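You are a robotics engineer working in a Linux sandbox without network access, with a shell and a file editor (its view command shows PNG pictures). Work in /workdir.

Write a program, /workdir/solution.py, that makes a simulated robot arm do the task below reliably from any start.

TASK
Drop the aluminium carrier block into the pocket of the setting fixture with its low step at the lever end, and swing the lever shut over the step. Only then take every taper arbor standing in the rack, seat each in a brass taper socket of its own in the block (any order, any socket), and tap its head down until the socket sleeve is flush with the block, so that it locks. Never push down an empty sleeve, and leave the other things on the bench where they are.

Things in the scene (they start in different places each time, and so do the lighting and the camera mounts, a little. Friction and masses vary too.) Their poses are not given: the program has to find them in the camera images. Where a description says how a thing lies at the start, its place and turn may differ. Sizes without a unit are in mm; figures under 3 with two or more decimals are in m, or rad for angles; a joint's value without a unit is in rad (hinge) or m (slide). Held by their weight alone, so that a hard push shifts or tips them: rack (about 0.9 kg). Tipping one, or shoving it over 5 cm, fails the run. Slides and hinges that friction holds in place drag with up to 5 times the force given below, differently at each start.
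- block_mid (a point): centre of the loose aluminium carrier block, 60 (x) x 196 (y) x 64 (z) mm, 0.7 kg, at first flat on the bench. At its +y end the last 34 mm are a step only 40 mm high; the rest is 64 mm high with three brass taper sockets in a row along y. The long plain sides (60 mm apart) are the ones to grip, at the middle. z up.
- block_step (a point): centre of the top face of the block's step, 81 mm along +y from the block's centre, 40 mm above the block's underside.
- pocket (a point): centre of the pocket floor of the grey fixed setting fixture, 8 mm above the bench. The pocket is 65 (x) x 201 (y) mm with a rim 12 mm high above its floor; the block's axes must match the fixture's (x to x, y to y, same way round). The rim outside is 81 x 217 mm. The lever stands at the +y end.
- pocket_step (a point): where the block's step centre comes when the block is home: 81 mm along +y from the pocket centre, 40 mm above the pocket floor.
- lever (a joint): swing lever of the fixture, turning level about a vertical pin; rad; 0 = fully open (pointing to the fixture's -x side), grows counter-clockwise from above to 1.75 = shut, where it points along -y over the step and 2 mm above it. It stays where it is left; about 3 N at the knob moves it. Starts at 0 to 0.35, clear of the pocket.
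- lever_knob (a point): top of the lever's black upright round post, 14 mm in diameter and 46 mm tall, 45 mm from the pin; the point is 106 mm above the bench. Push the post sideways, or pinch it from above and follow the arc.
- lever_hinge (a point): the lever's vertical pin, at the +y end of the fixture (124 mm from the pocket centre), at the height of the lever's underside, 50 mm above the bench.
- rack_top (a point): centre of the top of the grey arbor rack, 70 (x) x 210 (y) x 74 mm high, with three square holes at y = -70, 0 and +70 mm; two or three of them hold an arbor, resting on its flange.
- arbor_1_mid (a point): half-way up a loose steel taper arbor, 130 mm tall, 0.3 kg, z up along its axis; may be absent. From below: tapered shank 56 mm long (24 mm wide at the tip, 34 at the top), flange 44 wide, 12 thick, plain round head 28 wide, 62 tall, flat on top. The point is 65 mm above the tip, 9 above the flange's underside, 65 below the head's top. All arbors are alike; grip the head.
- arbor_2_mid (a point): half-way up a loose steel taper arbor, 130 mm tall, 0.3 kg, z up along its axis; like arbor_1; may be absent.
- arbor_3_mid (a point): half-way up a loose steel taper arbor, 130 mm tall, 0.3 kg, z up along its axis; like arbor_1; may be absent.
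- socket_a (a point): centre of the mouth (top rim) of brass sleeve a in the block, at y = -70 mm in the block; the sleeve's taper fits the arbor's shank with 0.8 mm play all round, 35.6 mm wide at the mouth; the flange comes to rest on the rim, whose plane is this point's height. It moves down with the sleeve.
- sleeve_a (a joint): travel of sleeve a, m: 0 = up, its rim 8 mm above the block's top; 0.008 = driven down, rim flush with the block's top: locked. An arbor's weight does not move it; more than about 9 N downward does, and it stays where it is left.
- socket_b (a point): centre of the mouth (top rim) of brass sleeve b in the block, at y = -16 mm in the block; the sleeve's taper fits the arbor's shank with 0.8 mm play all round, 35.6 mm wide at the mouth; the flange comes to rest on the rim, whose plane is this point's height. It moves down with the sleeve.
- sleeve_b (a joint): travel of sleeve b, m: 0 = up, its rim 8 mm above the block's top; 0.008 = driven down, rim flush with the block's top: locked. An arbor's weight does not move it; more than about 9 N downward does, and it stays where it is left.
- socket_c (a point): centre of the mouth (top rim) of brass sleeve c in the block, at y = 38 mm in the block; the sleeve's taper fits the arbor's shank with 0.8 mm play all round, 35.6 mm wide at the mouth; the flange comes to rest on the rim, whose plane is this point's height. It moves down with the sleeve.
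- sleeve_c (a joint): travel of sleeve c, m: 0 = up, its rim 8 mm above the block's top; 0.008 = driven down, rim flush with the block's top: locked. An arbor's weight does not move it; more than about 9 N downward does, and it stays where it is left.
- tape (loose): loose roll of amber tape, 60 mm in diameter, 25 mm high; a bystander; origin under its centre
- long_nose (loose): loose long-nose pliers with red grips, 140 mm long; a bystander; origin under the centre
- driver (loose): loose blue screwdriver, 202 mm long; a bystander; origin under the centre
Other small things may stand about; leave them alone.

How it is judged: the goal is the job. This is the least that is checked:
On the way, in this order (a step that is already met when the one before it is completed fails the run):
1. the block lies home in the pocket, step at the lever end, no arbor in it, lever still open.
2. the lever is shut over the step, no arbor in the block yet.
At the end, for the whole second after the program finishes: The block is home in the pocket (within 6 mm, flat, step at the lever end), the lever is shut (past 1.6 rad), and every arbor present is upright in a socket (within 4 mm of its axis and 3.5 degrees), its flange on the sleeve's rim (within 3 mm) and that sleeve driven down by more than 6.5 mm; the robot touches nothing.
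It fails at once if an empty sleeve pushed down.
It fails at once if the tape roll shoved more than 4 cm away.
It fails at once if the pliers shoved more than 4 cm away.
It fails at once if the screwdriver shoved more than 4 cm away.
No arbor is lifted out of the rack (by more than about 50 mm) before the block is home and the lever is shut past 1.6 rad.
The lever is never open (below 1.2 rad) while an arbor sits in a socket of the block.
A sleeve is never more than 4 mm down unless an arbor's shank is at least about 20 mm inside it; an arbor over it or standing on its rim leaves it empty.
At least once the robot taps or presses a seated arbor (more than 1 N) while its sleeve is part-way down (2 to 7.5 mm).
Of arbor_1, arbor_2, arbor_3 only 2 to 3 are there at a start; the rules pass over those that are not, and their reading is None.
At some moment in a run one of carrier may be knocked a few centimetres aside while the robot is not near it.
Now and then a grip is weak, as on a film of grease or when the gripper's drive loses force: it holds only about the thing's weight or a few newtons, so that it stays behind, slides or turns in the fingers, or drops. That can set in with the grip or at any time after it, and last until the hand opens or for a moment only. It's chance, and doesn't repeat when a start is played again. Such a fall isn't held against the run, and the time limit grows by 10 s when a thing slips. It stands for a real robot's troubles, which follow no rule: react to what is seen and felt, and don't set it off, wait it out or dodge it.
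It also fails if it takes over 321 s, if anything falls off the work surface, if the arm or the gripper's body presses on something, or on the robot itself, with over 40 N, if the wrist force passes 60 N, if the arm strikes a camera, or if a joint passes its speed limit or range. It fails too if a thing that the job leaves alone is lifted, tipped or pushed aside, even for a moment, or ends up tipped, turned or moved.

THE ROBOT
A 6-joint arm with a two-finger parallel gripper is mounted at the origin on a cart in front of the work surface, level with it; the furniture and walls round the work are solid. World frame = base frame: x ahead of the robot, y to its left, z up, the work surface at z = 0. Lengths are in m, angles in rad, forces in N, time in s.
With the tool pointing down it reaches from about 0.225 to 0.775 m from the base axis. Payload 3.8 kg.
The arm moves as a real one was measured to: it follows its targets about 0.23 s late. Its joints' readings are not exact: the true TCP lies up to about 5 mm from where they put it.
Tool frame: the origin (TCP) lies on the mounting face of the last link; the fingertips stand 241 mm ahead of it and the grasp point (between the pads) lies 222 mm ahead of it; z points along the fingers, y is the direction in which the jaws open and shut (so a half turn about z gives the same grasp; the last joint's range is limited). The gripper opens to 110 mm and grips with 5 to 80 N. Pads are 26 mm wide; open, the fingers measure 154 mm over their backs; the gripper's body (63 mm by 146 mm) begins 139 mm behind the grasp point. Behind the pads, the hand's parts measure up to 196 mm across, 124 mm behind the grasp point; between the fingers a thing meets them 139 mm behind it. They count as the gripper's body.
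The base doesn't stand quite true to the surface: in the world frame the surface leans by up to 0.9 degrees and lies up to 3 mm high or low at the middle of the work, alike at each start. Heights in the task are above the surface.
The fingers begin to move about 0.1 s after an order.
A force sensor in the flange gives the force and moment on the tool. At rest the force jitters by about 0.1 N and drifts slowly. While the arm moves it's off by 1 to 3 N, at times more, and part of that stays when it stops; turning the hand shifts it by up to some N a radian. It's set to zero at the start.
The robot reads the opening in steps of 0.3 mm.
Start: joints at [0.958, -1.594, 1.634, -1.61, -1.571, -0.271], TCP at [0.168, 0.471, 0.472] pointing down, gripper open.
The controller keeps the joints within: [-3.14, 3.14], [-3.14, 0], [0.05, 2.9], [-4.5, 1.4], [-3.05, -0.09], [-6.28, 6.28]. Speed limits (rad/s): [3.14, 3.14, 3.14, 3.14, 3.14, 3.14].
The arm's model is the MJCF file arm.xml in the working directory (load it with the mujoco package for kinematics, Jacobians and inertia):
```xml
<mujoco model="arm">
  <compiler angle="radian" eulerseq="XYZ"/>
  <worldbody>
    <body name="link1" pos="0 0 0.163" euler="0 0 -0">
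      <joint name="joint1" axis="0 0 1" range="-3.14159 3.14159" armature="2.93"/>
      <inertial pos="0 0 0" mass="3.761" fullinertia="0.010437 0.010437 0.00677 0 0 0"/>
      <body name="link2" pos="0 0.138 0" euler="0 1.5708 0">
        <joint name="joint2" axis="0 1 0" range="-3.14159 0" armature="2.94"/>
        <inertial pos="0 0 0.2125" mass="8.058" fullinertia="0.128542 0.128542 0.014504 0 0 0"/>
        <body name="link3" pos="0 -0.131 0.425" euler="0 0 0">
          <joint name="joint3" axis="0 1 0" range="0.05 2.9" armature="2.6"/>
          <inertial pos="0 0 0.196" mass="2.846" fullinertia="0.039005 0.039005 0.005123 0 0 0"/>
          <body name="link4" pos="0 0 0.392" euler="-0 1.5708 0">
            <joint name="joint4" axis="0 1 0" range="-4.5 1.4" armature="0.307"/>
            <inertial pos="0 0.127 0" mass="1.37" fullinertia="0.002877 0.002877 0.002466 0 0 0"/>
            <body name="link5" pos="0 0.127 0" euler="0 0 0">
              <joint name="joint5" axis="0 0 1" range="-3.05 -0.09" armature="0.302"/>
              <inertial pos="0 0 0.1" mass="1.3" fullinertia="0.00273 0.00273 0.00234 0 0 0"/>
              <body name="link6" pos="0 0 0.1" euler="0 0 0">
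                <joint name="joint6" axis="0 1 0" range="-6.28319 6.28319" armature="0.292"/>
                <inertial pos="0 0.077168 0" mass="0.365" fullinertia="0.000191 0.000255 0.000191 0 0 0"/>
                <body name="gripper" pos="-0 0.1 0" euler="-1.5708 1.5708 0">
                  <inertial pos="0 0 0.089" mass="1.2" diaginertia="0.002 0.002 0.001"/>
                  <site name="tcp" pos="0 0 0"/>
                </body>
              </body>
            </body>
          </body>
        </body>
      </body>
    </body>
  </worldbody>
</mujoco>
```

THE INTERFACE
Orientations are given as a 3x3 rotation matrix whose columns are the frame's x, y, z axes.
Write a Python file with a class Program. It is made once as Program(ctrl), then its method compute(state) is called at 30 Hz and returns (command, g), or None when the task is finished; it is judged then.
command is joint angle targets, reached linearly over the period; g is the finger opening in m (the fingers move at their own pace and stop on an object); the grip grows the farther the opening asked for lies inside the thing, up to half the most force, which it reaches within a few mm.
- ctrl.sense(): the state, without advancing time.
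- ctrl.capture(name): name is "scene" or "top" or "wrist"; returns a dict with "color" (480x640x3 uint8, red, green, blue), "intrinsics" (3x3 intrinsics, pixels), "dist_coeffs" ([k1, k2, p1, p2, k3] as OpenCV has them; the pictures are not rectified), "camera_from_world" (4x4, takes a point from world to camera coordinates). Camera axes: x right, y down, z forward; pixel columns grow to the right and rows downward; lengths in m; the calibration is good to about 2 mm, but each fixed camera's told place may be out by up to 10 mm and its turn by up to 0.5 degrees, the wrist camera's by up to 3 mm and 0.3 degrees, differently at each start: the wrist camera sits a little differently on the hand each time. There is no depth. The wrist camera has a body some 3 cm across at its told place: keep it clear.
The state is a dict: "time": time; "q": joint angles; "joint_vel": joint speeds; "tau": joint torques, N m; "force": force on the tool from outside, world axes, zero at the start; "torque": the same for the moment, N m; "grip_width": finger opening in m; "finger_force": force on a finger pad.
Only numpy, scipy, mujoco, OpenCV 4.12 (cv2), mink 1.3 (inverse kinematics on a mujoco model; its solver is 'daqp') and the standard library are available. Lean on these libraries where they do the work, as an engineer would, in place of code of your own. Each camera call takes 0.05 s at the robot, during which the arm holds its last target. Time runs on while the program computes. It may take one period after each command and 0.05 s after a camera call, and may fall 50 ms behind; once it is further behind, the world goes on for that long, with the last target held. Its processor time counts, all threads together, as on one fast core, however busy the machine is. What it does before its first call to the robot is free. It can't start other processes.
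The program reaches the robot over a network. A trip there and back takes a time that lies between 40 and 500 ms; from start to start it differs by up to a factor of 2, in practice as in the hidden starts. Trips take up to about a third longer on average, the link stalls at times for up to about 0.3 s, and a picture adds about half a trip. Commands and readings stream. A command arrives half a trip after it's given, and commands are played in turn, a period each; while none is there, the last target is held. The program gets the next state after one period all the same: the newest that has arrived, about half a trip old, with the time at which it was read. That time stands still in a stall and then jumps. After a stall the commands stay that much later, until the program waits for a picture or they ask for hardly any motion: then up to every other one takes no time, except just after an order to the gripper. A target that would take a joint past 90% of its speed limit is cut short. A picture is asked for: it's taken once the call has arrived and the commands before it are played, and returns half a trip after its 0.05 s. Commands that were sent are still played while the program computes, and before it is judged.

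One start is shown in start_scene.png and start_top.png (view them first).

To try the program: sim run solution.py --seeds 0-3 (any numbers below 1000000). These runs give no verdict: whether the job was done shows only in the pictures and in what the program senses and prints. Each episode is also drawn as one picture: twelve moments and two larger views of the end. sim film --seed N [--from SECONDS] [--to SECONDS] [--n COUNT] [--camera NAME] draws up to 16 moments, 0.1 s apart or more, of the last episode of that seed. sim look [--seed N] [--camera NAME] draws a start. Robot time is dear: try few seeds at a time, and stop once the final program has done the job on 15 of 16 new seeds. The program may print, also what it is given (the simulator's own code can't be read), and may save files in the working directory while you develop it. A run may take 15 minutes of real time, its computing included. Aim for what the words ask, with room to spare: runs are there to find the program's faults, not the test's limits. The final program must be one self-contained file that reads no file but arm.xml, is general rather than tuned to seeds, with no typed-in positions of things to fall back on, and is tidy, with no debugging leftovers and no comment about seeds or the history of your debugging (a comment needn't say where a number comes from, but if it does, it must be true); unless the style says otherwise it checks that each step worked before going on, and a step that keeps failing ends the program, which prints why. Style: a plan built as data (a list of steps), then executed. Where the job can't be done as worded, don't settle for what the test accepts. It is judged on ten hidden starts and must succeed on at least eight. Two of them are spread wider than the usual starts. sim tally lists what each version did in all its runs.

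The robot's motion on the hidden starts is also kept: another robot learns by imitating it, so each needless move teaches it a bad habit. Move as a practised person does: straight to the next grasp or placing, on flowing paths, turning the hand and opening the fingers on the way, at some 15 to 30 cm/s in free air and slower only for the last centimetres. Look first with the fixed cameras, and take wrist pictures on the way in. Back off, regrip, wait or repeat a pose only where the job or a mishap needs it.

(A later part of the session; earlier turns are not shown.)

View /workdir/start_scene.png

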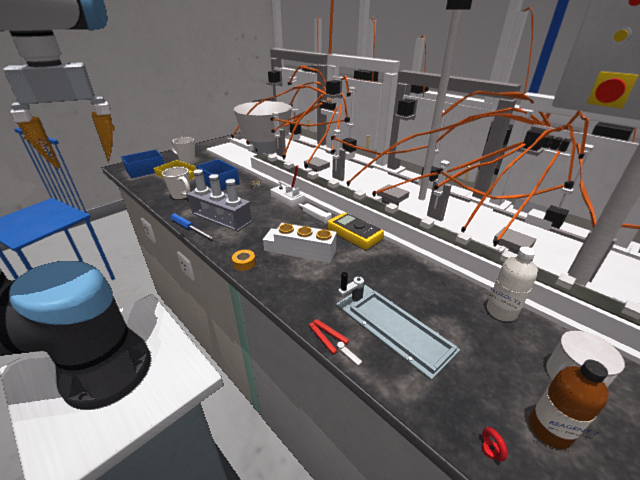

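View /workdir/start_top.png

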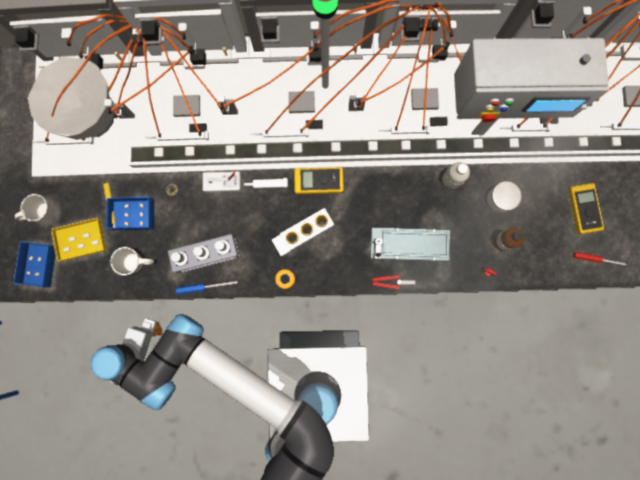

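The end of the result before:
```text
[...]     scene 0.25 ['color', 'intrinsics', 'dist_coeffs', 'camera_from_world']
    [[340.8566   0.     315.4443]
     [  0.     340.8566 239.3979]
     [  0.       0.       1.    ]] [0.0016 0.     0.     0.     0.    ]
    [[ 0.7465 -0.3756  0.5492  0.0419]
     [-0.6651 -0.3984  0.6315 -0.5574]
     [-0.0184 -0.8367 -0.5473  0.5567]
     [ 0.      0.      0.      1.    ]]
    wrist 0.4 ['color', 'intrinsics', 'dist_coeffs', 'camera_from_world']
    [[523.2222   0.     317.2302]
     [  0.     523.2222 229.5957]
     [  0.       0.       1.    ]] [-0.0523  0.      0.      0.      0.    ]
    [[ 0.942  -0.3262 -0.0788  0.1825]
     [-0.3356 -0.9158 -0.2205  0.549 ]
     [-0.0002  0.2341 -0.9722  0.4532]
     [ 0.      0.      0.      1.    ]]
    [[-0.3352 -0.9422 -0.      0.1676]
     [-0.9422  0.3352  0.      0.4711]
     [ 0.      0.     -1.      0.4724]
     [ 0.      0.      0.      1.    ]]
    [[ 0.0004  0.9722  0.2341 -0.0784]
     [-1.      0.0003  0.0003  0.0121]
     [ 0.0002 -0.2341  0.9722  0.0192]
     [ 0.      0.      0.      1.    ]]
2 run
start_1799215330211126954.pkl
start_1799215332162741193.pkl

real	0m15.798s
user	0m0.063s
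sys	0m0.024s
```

```bash
cd /workdir; python -c "
import cv2,numpy as np
im=[cv2.resize(cv2.imread(f'pics/look_{i}.png')[160:310,140:490],None,fx=4,fy=4,interpolation=cv2.INTER_CUBIC) for i in (1,2,4)]
cv2.imwrite('pics/m.png',np.vstack(im))
a=cv2.resize(cv2.imread('start_scene.png')[150:400,160:480],None,fx=4,fy=4,interpolation=cv2.INTER_CUBIC)
cv2.imwrite('pics/m2.png',a)"
```

View /workdir/pics/m.png

View /workdir/pics/m2.png

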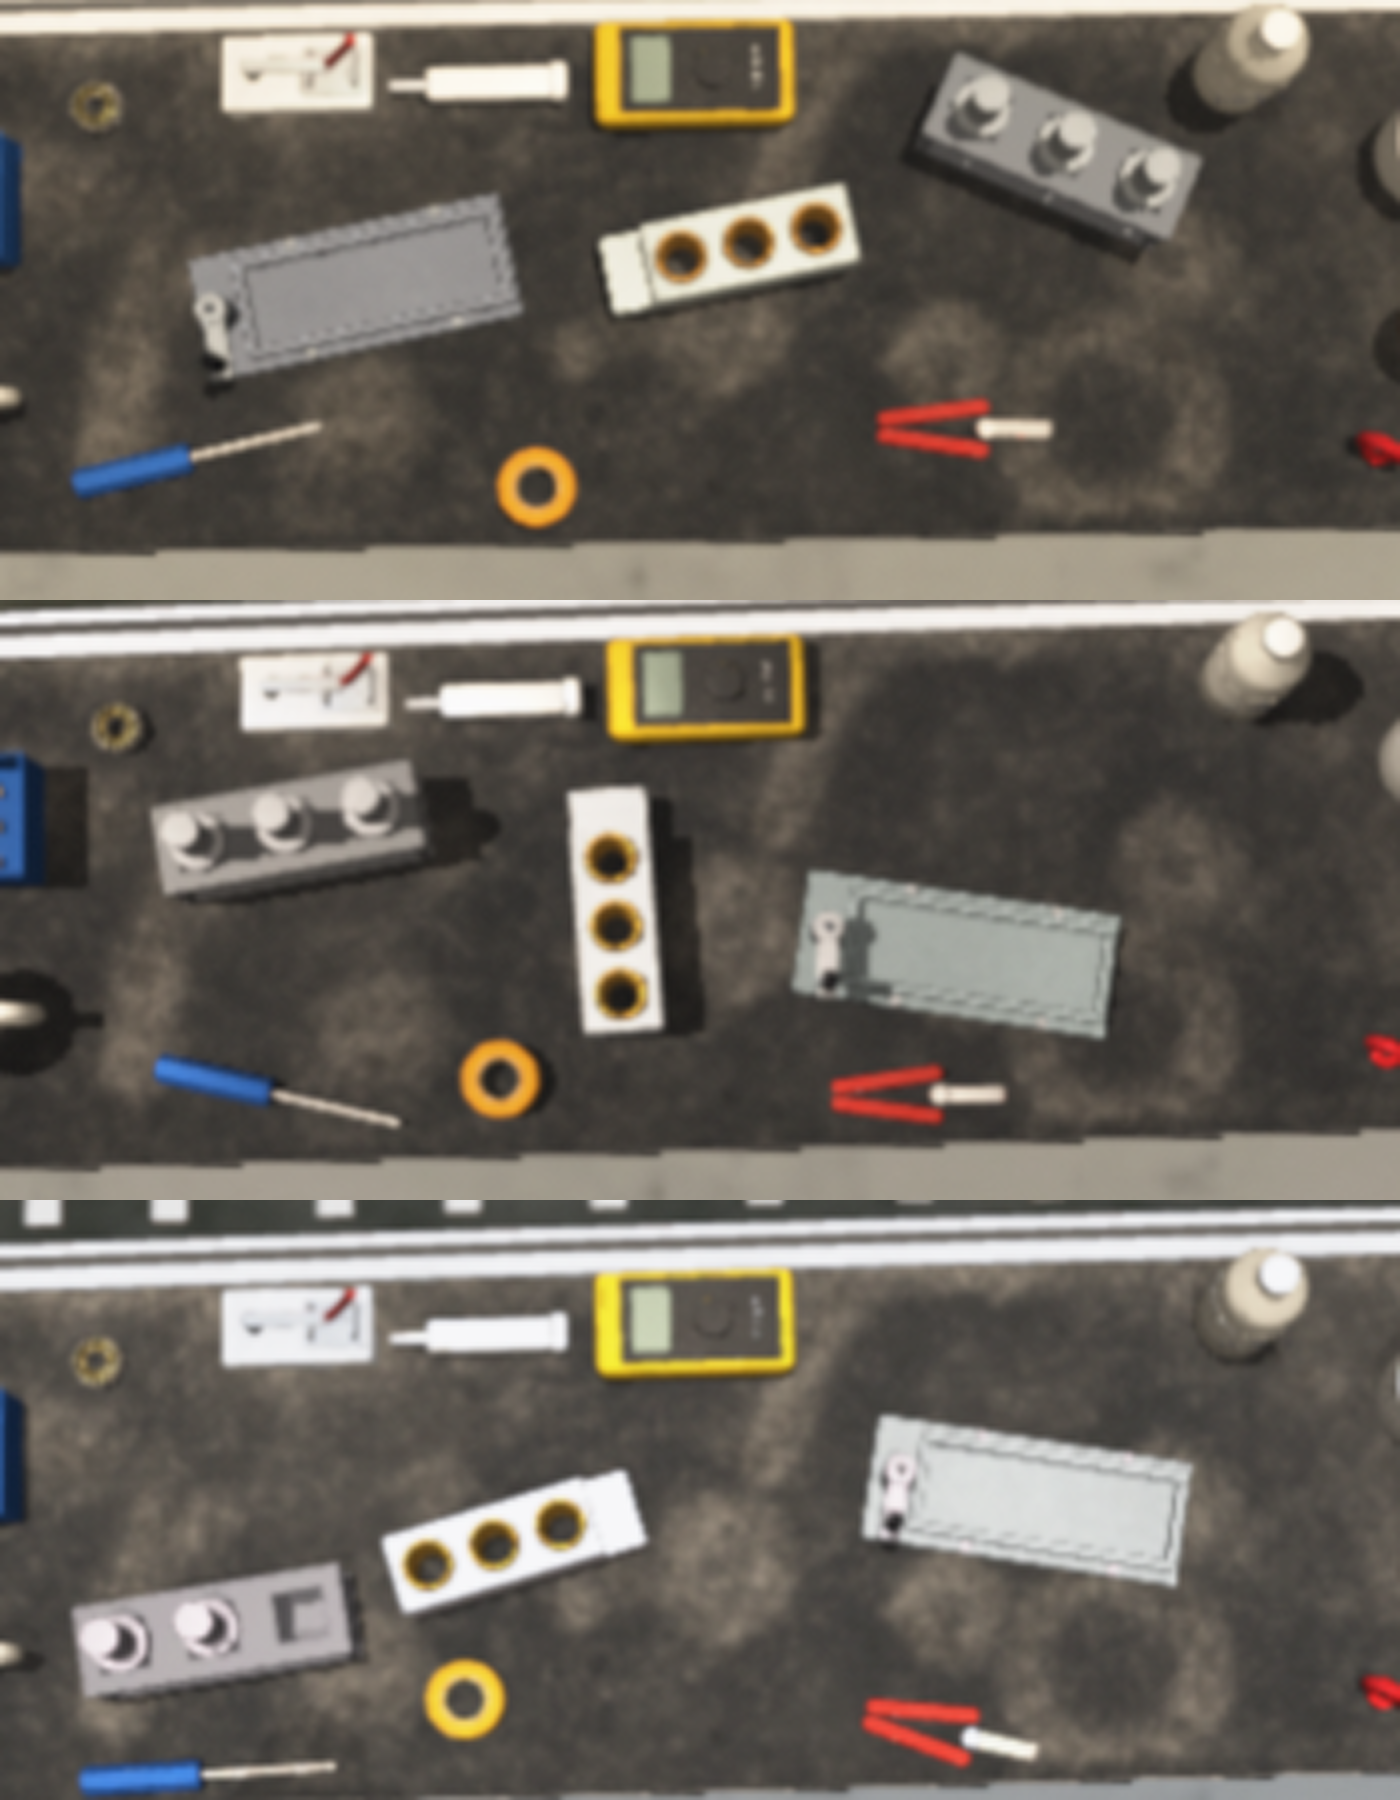

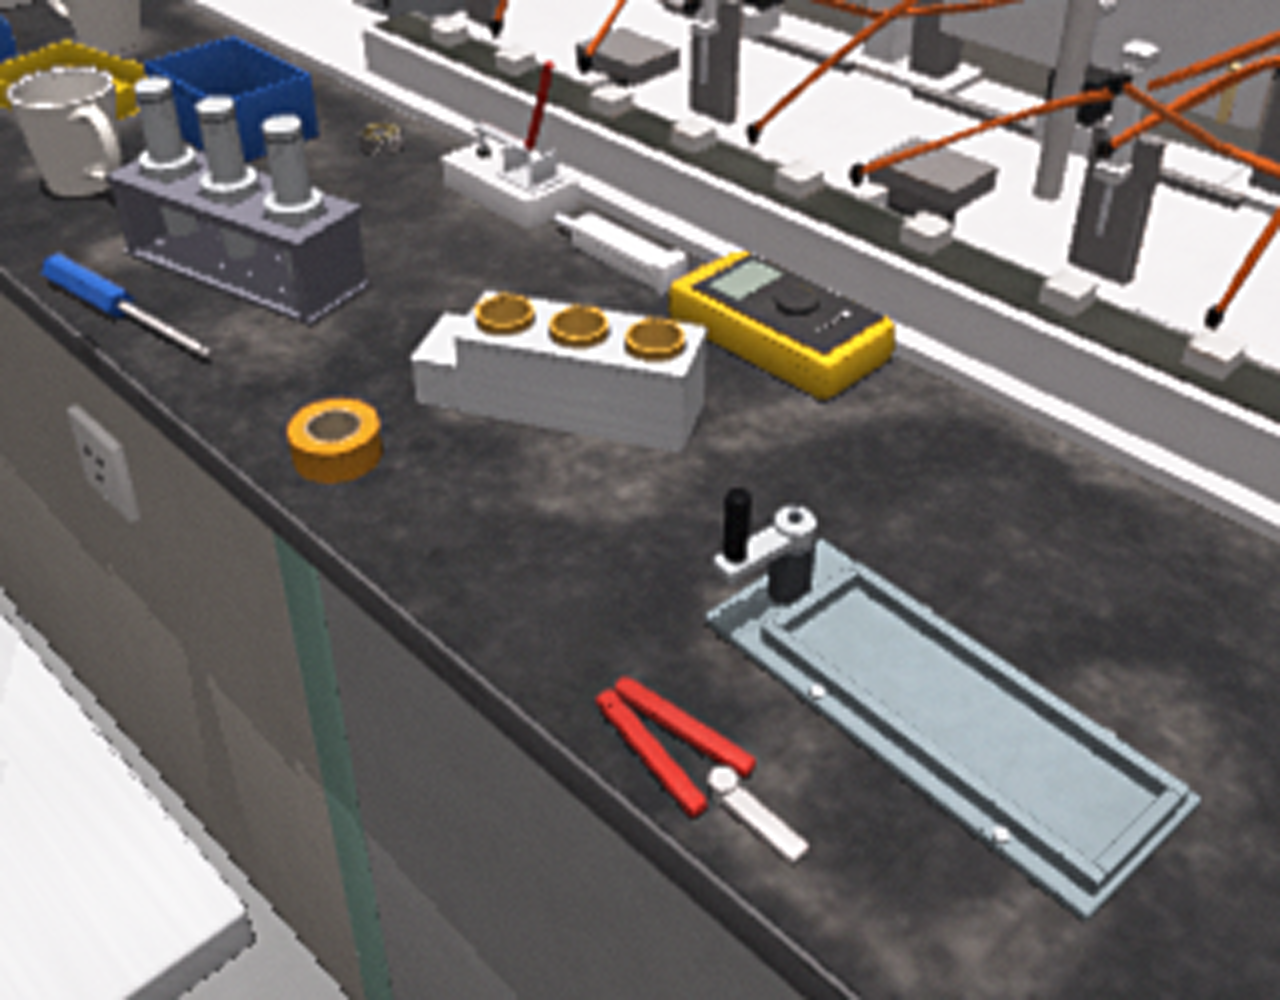

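```bash
cd /workdir; cat > probe1.py <<'E'
import numpy as np, pickle, mujoco, time, cv2, mink
np.set_printoptions(precision=4,suppress=True,linewidth=150)
def back(c,uv,z):
    T=np.linalg.inv(c['camera_from_world']); n=cv2.undistortPoints(np.array([[uv]],float),c['intrinsics'],c['dist_coeffs'])[0,0]
    r=T[:3,:3]@np.r_[n,1]; return T[:3,3]+r*(z-T[2,3])/r[2]
def R(y): return np.array([[np.cos(y),np.sin(y),0],[np.sin(y),-np.cos(y),0],[0,0,-1]])
class Program:
    def __init__(s,c):
        s.c=c; s.m=mujoco.MjModel.from_xml_path('arm.xml'); s.cf=mink.Configuration(s.m); s.t=mink.FrameTask('tcp','site',1,1); s.gen=s.run(); s.log=[]; s.g=.11
    def ik(s,p,y):
        s.t.set_target(mink.SE3.from_rotation_and_translation(mink.SO3.from_matrix(R(y)),p+[0,0,.222]))
        for i in range(3): s.cf.integrate_inplace(mink.solve_ik(s.cf,[s.t],1,'daqp',1e-9),1)
        return s.cf.q
    def go(s,p,y,v=.25):
        p=np.array(p,float); T=max(np.linalg.norm(p-s.p)/v*1.5,abs(y-s.y)/1.2*1.5,.5); n=int(T*30)
        for i in range(1,n+1):
            u=i/n;u=u*u*(3-2*u); yield s.ik(s.p+(p-s.p)*u,s.y+(y-s.y)*u),s.g
        s.p,s.y=p,y
    def hold(s,n):
        for i in range(n): yield s.cf.q,s.g
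    def pic(s,n):
        c=s.c.capture('wrist'); c['name']=n; c['st']=s.c.sense(); c['cmd']=(s.p,s.y); s.pics.append(c)
    def run(s):
        s.cf.update(s.st['q']); T=s.cf.get_transform_frame_to_world('tcp','site').as_matrix()
        s.p=T[:3,3]-[0,0,.222]; s.y=np.arctan2(T[1,0],T[0,0]); s.pics=[]
        top=s.c.capture('top'); sc=s.c.capture('scene')
        rk=back(top,(202,252),.074); b=back(top,(303,231),.064); f=back(top,(414,244),.01); print(rk,b,f)
        h=-np.pi/2
        for n,p,y in [('rack',[rk[0],rk[1],.19],h+.2),('rack',[rk[0],rk[1],.19],h+.2-1.57),('block',[b[0],b[1],.19],h+.5-1.57),('block',[b[0],b[1],.12],h+.5),('fix',[f[0]-.11,f[1],.14],h),('fix',[f[0],f[1]+.02,.14],h),('fix',[f[0],f[1],.14],0),('fix',[f[0]-.08,f[1],.14],-h)]:
            yield from s.go(p,y); s.pic(n+'_moving'); yield from s.hold(15); s.pic(n)
        s.g=0.0; yield from s.hold(45); s.pic('closed')
        pickle.dump(dict(pics=s.pics,log=s.log,top=top,scene=sc),open('data/p1.pkl','wb'))
    def compute(s,st):
        s.st=st; r=next(s.gen,None); s.log.append((st,r)); return r
E
time sim run probe1.py --seeds 0; python -c "
import pickle,cv2,numpy as np
d=pickle.load(open('data/p1.pkl','rb'))
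im=[p['color'][...,::-1] for p in d['pics'] if 'moving' not in p['name']]
cv2.imwrite('pics/m.png',np.vstack([np.hstack(im[i:i+3]) for i in (0,3,6)]))"
```

View /workdir/pics/m.png

```text
seed 0: ran (24.66 s)
  peaks (forces smoothed over 0.04 s; joint_speed as a share of its limit): {'wrist_N': 3.04, 'joint_speed': 0.4}
  printed:
    [0.4807 0.3547 0.074 ] [0.5474 0.0397 0.064 ] [ 0.5112 -0.3161  0.01  ]
seed 0 drawn, picture: /workdir/pics/film_3_0.png
1 run

real	1m35.284s
user	0m0.072s
sys	0m0.013s
```

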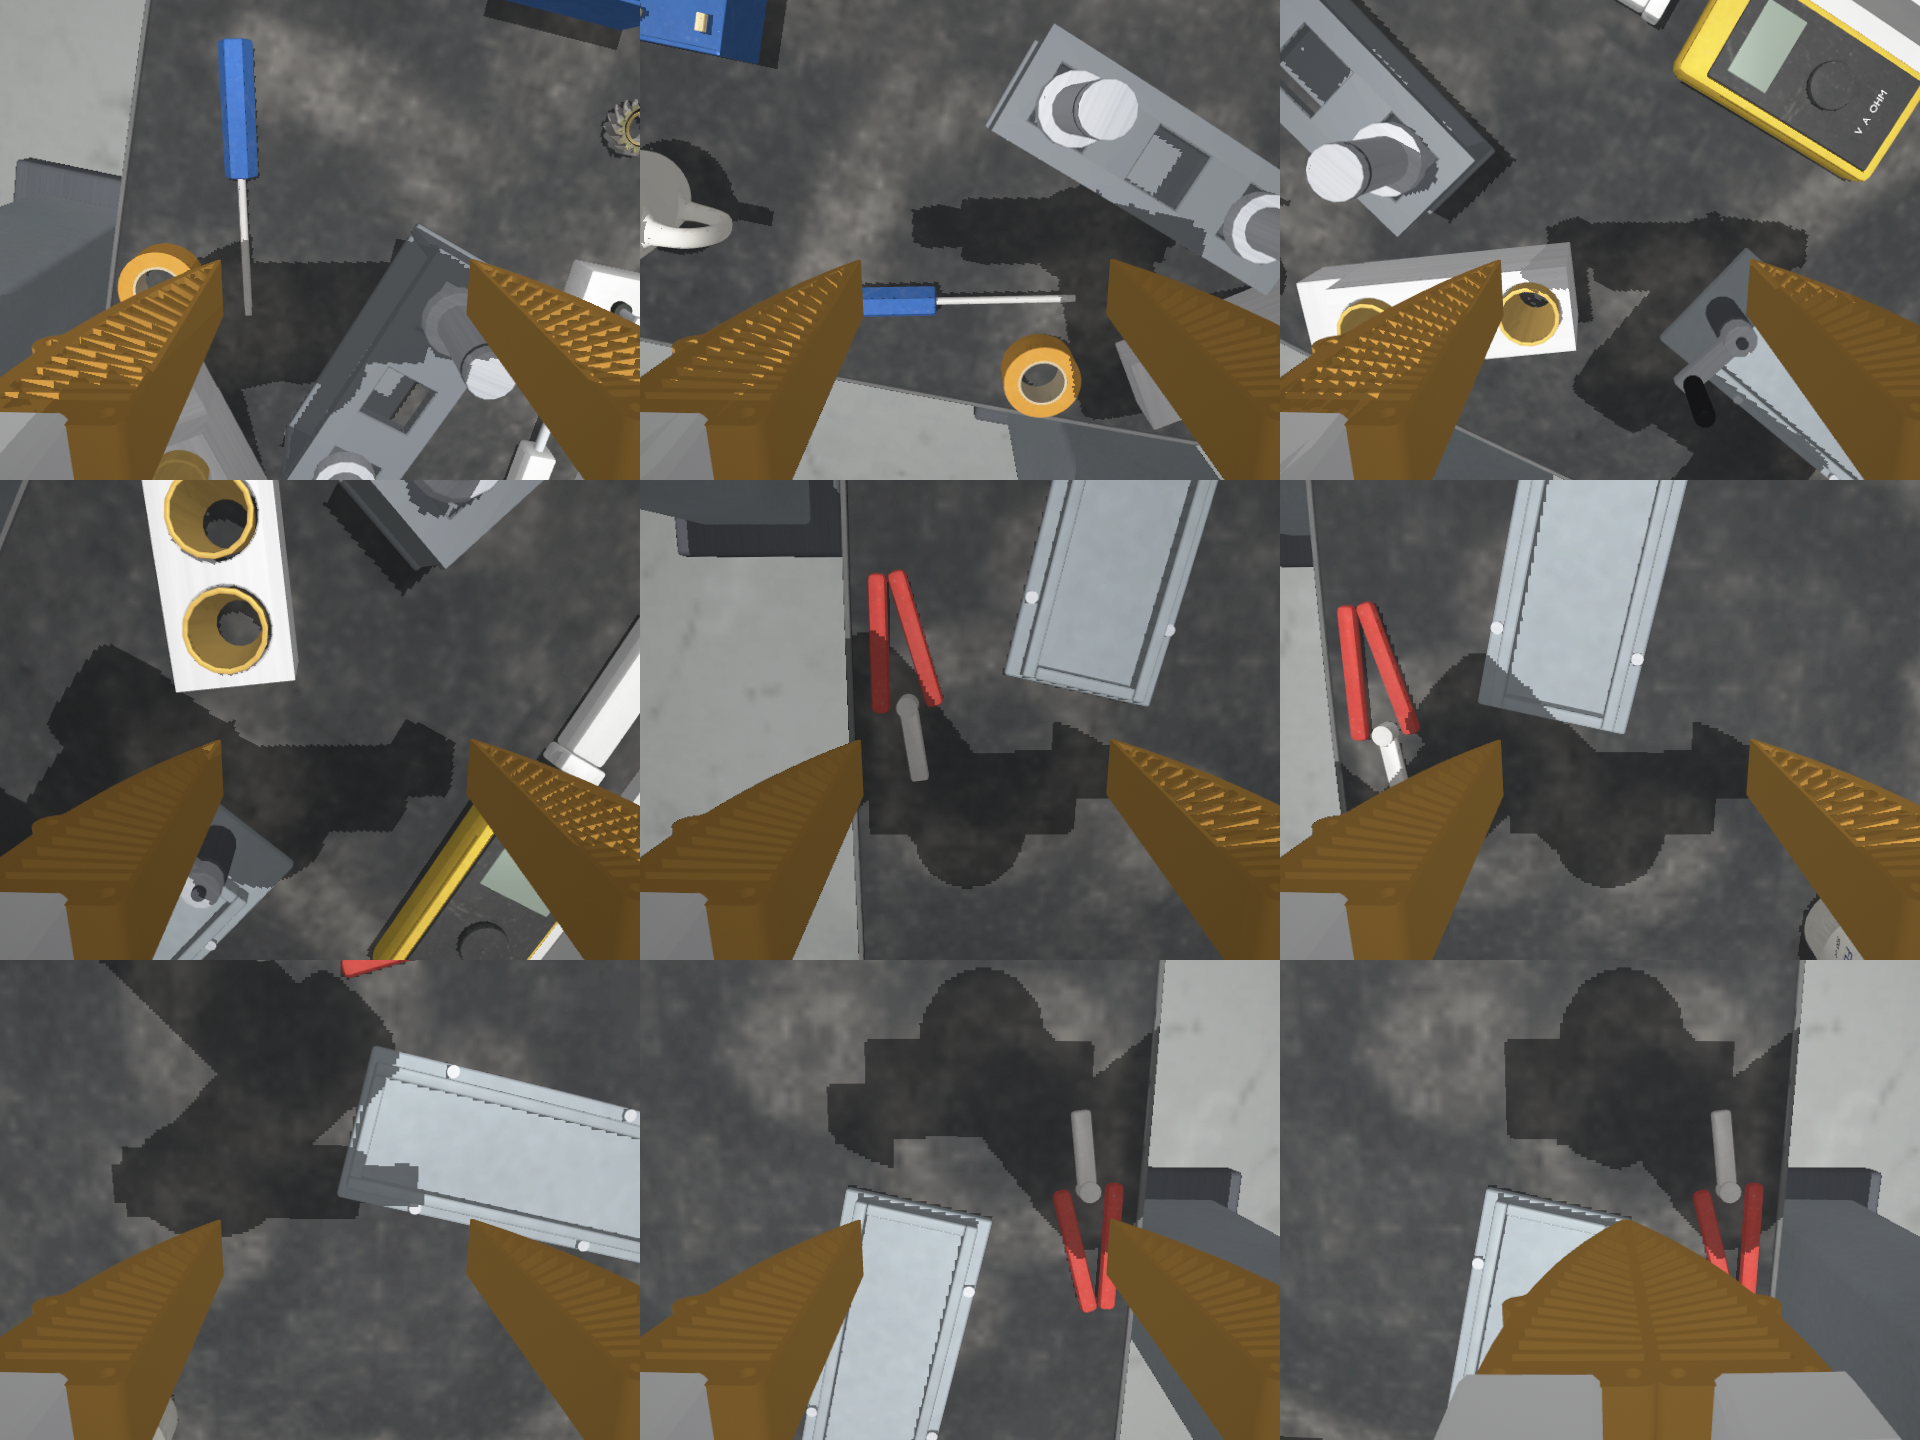

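```bash
cd /workdir; python -c "import matplotlib" ; cat > a1.py <<'E'
import pickle,cv2,numpy as np,mujoco
np.set_printoptions(precision=3,suppress=True,linewidth=170)
d=pickle.load(open('data/p1.pkl','rb'))
im=[p['color'][...,::-1] for p in d['pics'] if 'moving' not in p['name']]
z=lambda i,x,y:cv2.resize(im[i][y:y+300,x:x+320],None,fx=3,fy=3,interpolation=cv2.INTER_CUBIC)
cv2.imwrite('pics/m.png',np.vstack([np.hstack([z(1,320,0),z(3,60,0)]),np.hstack([z(4,320,0),z(6,320,50)])]))
m=mujoco.MjModel.from_xml_path('arm.xml');D=mujoco.MjData(m)
def fk(q): D.qpos[:]=q;mujoco.mj_kinematics(m,D);return (D.site_xpos[0]+.222*D.site_xmat[0].reshape(3,3)[:,2])*1000
for st,r in d['log'][20:260:3]: print('%.2f'%st['time'],fk(r[0]),fk(st['q'])-fk(r[0]),st['force'],st['torque'])
for p in d['pics']: print(p['name'],np.linalg.inv(p['camera_from_world'])[:3,3]*1000,p['st']['force'])
print([round(s['grip_width'],4) for s,r in d['log'][-48:]], d['log'][-1][0])
E
python a1.py; for s in 7 8 9 10 11 12 13 14 15 16 17 18 19 20 21 22 23 24; do sim look --seed $s --camera top; done | tail -1
```

View /workdir/pics/m.png

```text
0.94 [253.353 439.18  233.839] [-59.186  22.237  11.464] [-1.58  -0.411 -0.346] [ 0.033  0.107 -0.016]
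1.04 [274.841 431.191 229.695] [-66.551  25.156  12.91 ] [-1.472  0.859  0.404] [ 0.036  0.125 -0.013]
1.14 [297.296 422.842 225.364] [-72.375  27.472  13.999] [-1.485  0.828  0.01 ] [ 0.033  0.104 -0.01 ]
1.24 [320.273 414.299 220.932] [-76.585  29.216  14.814] [-2.555  1.04  -0.135] [ 0.028  0.103 -0.001]
1.33 [343.325 405.729 216.487] [-81.007  30.995  15.717] [-3.066  0.649 -0.304] [0.021 0.107 0.   ]
1.44 [366.004 397.297 212.112] [-80.367  30.869  15.643] [-2.24  -0.411 -0.25 ] [ 0.015  0.09  -0.005]
1.54 [387.864 389.169 207.896] [-79.906  30.782  15.547] [-3.015  1.007 -0.232] [ 0.004  0.098 -0.014]
1.64 [408.458 381.513 203.925] [-77.825  30.056  15.18 ] [-2.461  0.396  1.194] [ 0.012  0.097 -0.008]
1.74 [427.339 374.493 200.283] [-74.182  28.701  14.486] [-2.929  0.599  0.078] [0.011 0.089 0.003]
1.84 [444.059 368.276 197.058] [-68.914  26.699  13.534] [-3.685  0.169 -0.339] [ 0.006  0.111 -0.013]
1.94 [458.173 363.029 194.336] [-62.065  24.03   12.157] [-3.042  0.108 -0.44 ] [-0.015  0.112 -0.007]
2.03 [469.234 358.917 192.203] [-55.197  21.368  10.836] [-3.491  0.374  0.074] [-0.015  0.111 -0.008]
2.14 [476.793 356.106 190.745] [-43.608  16.896   8.567] [-4.868  0.537 -0.053] [-0.024  0.102 -0.01 ]
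2.24 [480.406 354.763 190.048] [-32.027  12.398   6.27 ] [-4.389 -0.568  0.108] [-0.033  0.097  0.   ]
2.52 [480.655 354.67  190.   ] [-5.713  2.211  1.113] [-5.34  -0.576 -0.063] [-0.039  0.103 -0.006]
2.62 [480.655 354.67  190.   ] [-2.533  0.958  0.492] [-5.081 -0.539 -0.292] [-0.036  0.141 -0.008]
2.73 [480.655 354.67  190.   ] [-1.11   0.429  0.204] [-5.473 -0.188 -0.694] [-0.03   0.168 -0.005]
2.83 [480.655 354.67  190.   ] [-0.49   0.189  0.057] [-5.6   -0.289 -0.137] [-0.008  0.188 -0.003]
2.92 [480.655 354.67  190.   ] [-0.218  0.063  0.025] [-5.27  -0.358 -0.266] [-0.025  0.194 -0.006]
3.19 [480.655 354.67  190.   ] [-0.022 -0.005 -0.011] [-5.271 -0.365 -0.308] [-0.012  0.192 -0.018]
3.29 [480.655 354.67  190.   ] [ 0.002 -0.     0.01 ] [-5.48  -0.203 -0.245] [-0.015  0.174 -0.003]
3.38 [480.655 354.67  190.   ] [ 0.004 -0.016 -0.016] [-5.405 -0.288 -0.301] [-0.014  0.19   0.003]
3.49 [480.655 354.67  190.   ] [-0.026 -0.006 -0.014] [-5.718  0.187 -0.059] [-0.006  0.189  0.004]
3.59 [480.655 354.67  190.   ] [-0.008  0.006 -0.013] [-5.34   0.274 -0.258] [-0.005  0.18  -0.009]
3.68 [480.655 354.67  190.   ] [ 0.024 -0.011  0.032] [-4.857  0.166 -0.01 ] [0.005 0.161 0.004]
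3.79 [480.655 354.67  190.   ] [-0.01   0.002 -0.011] [-4.238 -0.184  0.086] [ 0.011  0.146 -0.009]
3.89 [480.655 354.67  190.   ] [ 0.01  -0.012  0.021] [-3.273  0.415 -0.435] [ 0.005  0.114 -0.   ]
3.99 [480.655 354.67  190.   ] [0.009 0.01  0.009] [-2.858  1.032  0.428] [ 0.007  0.091 -0.017]
4.09 [480.655 354.67  190.   ] [-0.01  -0.001  0.011] [-1.567  0.357 -0.033] [ 0.022  0.072 -0.01 ]
4.19 [480.655 354.67  190.   ] [-0.011  0.01  -0.022] [-0.376 -0.252 -0.056] [ 0.002  0.021 -0.004]
4.29 [480.655 354.67  190.   ] [ 0.01  -0.002  0.019] [ 0.282  0.155 -0.096] [-0.003 -0.016  0.001]
4.39 [480.655 354.67  190.   ] [-0.001  0.018  0.014] [ 1.177  0.118 -0.254] [-0.015 -0.051  0.014]
4.49 [480.655 354.67  190.   ] [-0.004 -0.018 -0.03 ] [ 2.799 -0.513 -0.347] [-0.045 -0.096  0.015]
4.59 [480.655 354.67  190.   ] [-0.005 -0.001  0.004] [ 3.84  -1.465 -0.564] [-0.057 -0.12   0.021]
4.69 [480.655 354.67  190.   ] [ 0.002 -0.004  0.011] [ 4.218 -2.697  0.175] [-0.081 -0.157  0.031]
4.79 [480.655 354.67  190.   ] [-0.012  0.006 -0.007] [ 4.83  -2.981 -0.455] [-0.094 -0.168  0.041]
4.89 [480.655 354.67  190.   ] [-0.011 -0.002 -0.045] [ 5.954 -3.545 -0.042] [-0.12  -0.196  0.049]
4.99 [480.655 354.67  190.   ] [-0.016 -0.012 -0.052] [ 6.766 -4.433  0.035] [-0.157 -0.2    0.056]
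5.09 [480.655 354.67  190.   ] [0.004 0.    0.003] [ 6.317 -4.854 -0.613] [-0.164 -0.217  0.049]
5.35 [480.655 354.67  190.   ] [ 0.003 -0.003 -0.043] [ 7.064 -5.435  0.151] [-0.196 -0.236  0.071]
5.45 [480.655 354.67  190.   ] [ 0.002 -0.016 -0.011] [ 6.959 -5.98   0.062] [-0.215 -0.247  0.06 ]
5.55 [480.655 354.67  190.   ] [-0.021  0.022 -0.037] [ 7.138 -6.058  0.155] [-0.217 -0.235  0.074]
5.65 [480.655 354.67  190.   ] [ 0.005  0.028 -0.002] [ 6.856 -5.927 -0.041] [-0.204 -0.24   0.081]
5.74 [480.716 354.383 190.   ] [-0.058  0.288 -0.021] [ 7.253 -6.043 -0.073] [-0.22  -0.244  0.08 ]
6.00 [481.594 350.234 190.   ] [-0.931  4.445  0.002] [ 7.31  -6.009 -0.056] [-0.205 -0.249  0.076]
6.11 [483.426 341.585 190.   ] [-2.747 12.973 -0.002] [ 7.045 -5.84  -0.123] [-0.176 -0.239  0.073]
6.21 [486.093 328.987 190.   ] [-5.151 24.272  0.034] [ 7.003 -5.79  -0.133] [-0.133 -0.238  0.073]
6.31 [489.481 312.99  190.   ] [-7.639 36.107 -0.02 ] [ 6.501 -5.357 -0.172] [-0.097 -0.211  0.064]
6.41 [493.471 294.146 190.   ] [-9.968 47.327 -0.002] [ 6.906 -5.165 -0.179] [-0.096 -0.222  0.069]
6.51 [497.947 273.006 190.   ] [-11.962  57.146   0.013] [ 5.86  -5.4   -0.384] [-0.113 -0.226  0.061]
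6.60 [502.792 250.12  190.   ] [-13.864  66.724   0.006] [ 6.691 -5.61  -0.24 ] [-0.118 -0.226  0.069]
6.71 [507.891 226.041 190.   ] [-14.747  71.855   0.035] [ 7.758 -4.883  0.493] [-0.125 -0.235  0.076]
6.81 [513.126 201.319 190.   ] [-15.587  76.548   0.089] [ 7.194 -5.562 -0.275] [-0.125 -0.221  0.068]
6.90 [518.38  176.505 190.   ] [-16.465  81.348   0.075] [ 6.335 -5.026  1.482] [-0.16  -0.226  0.064]
7.01 [523.537 152.15  190.   ] [-16.164  80.55    0.083] [ 6.648 -4.971  0.317] [-0.148 -0.236  0.067]
7.11 [528.48  128.805 190.   ] [-15.938  79.813   0.078] [ 6.382 -3.965  0.366] [-0.149 -0.226  0.062]
7.21 [533.092 107.022 190.   ] [-15.356  77.289   0.064] [ 6.225 -4.292  0.067] [-0.17  -0.228  0.056]
7.31 [537.257  87.351 190.   ] [-14.36   72.889   0.092] [ 6.715 -3.983  0.01 ] [-0.163 -0.22   0.049]
7.41 [540.858  70.344 190.   ] [-13.155  66.696   0.013] [ 5.932 -3.53   0.156] [-0.181 -0.221  0.057]
7.51 [543.778  56.552 190.   ] [-11.536  58.65    0.024] [ 5.983 -3.641 -0.411] [-0.185 -0.227  0.06 ]
7.60 [545.902  46.525 190.   ] [-9.888 50.337  0.001] [ 6.385 -3.892 -0.513] [-0.196 -0.23   0.062]
7.71 [547.111  40.815 190.   ] [-7.232 37.071  0.003] [ 5.881 -3.371 -0.311] [-0.212 -0.219  0.052]
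7.80 [547.351  39.679 190.   ] [-4.788 24.846  0.02 ] [ 6.237 -3.638  0.04 ] [-0.233 -0.222  0.041]
8.07 [547.351  39.679 190.   ] [-0.662  3.6   -0.013] [ 6.172 -3.091 -0.214] [-0.184 -0.218  0.048]
8.17 [547.351  39.679 190.   ] [-0.306  1.685 -0.025] [ 5.608 -3.452 -0.026] [-0.149 -0.201  0.047]
8.28 [547.351  39.679 190.   ] [-0.133  0.708 -0.024] [ 5.804 -3.346  0.007] [-0.139 -0.19   0.05 ]
8.38 [547.351  39.679 190.   ] [-0.048  0.283  0.016] [ 5.702 -3.515 -0.122] [-0.133 -0.194  0.036]
8.47 [547.351  39.679 189.938] [-0.043  0.139  0.073] [ 5.51  -3.404  0.245] [-0.131 -0.179  0.057]
8.74 [547.351  39.679 189.047] [0.008 0.024 0.956] [ 5.59  -3.452  0.165] [-0.124 -0.189  0.044]
8.84 [547.351  39.679 187.187] [0.019 0.018 2.816] [ 5.657 -3.306  0.196] [-0.129 -0.196  0.045]
8.94 [547.351  39.679 184.475] [ 0.011 -0.028  5.187] [ 5.427 -3.49   0.065] [-0.137 -0.181  0.049]
9.04 [547.351  39.679 181.026] [ 0.034 -0.     7.77 ] [ 5.368 -3.357  0.298] [-0.125 -0.176  0.05 ]
9.14 [547.351  39.679 176.958] [ 0.046  0.002 10.187] [ 5.783 -2.804  0.514] [-0.114 -0.183  0.052]
9.24 [547.351  39.679 172.386] [ 0.031 -0.015 12.349] [ 5.074 -2.402  0.112] [-0.107 -0.168  0.035]
9.34 [547.351  39.679 167.426] [ 0.066 -0.011 14.193] [ 5.241 -1.912  0.133] [-0.089 -0.162  0.036]
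9.44 [547.351  39.679 162.195] [ 0.022 -0.002 15.55 ] [ 3.731 -1.163  1.114] [-0.06  -0.137  0.017]
9.54 [547.351  39.679 156.81 ] [ 0.068 -0.007 16.652] [ 3.242 -1.177 -0.501] [-0.049 -0.11   0.018]
9.64 [547.351  39.679 151.385] [ 0.015  0.028 17.635] [ 3.248 -1.665  0.5  ] [-0.052 -0.074  0.005]
9.74 [547.351  39.679 146.038] [ 0.037 -0.061 19.02 ] [ 1.35  -0.243  0.281] [-0.022 -0.047  0.009]
9.84 [547.351  39.679 140.885] [ 0.067  0.02  19.641] [0.494 0.181 0.819] [-0.015 -0.014 -0.001]
rack_moving [441.703 434.951 395.395] [-5.219 -0.643 -0.814]
rack [453.174 429.132 392.814] [-5.41  -0.234 -0.464]
rack_moving [552.823 387.61  392.806] [ 6.767 -6.338 -0.049]
rack [555.06  382.188 392.807] [ 7.061 -5.906 -0.245]
block_moving [608.138 102.276 392.786] [ 5.628 -4.147 -0.118]
block [610.31   87.991 392.805] [ 5.541 -3.413  0.094]
block_moving [503.971 106.086 326.065] [-8.2   -2.044  0.229]
block [499.168 102.7   322.819] [-7.932 -1.891 -0.015]
fix_moving [ 393.024 -225.921  342.118] [-4.195 -0.669 -0.216]
fix [ 389.147 -237.645  342.801] [-3.344  0.484 -0.151]
fix_moving [ 468.287 -224.204  343.252] [-2.535 -0.076  0.61 ]
fix [ 498.981 -217.728  342.803] [-3.809  0.454  0.075]
fix_moving [ 432.141 -321.401  342.803] [-12.177 -10.791  -0.192]
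fix [ 432.819 -328.166  342.806] [-11.452 -10.831   0.047]
fix_moving [ 441.214 -395.218  342.859] [ -0.936 -18.898  -0.172]
fix [ 443.312 -394.506  342.807] [ -0.006 -18.761  -0.132]
closed [ 443.323 -394.501  342.806] [ -0.229 -18.744  -0.036]
[0.1099, 0.1099, 0.1099, 0.1099, 0.1099, 0.1099, 0.1099, 0.1099, 0.1099, 0.1051, 0.0958, 0.084, 0.0711, 0.0576, 0.0441, 0.0301, 0.0166, 0.0081, 0.0039, 0.002, 0.0011, 0.0006, 0.0006, 0.0006, 0.0006, 0.0006, 0.0006, 0.0006, 0.0006, 0.0006, 0.0006, 0.0006, 0.0006, 0.0006, 0.0006, 0.0006, 0.0006, 0.0006, 0.0006, 0.0006, 0.0006, 0.0006, 0.0006, 0.0006, 0.0006, 0.0006, 0.0006, 0.0006] {'time': 23.1333, 'q': array([-0.886, -1.463,  1.784, -1.891, -1.571, -5.598]), 'joint_vel': array([ 0.   ,  0.001, -0.001,  0.002,  0.001,  0.   ]), 'tau': array([ -0.13 , -27.872, -23.582,  -2.845,   0.018,  -0.   ]), 'force': array([  0.033, -18.808,   0.016]), 'torque': array([-0.649,  0.005,  0.174]), 'finger_force': 0.0, 'grip_width': 0.000562}
picture: /workdir/pics/look_26.png
Traceback (most recent call last):
  File "<string>", line 1, in <module>
    import matplotlib
ModuleNotFoundError: No module named 'matplotlib'
```

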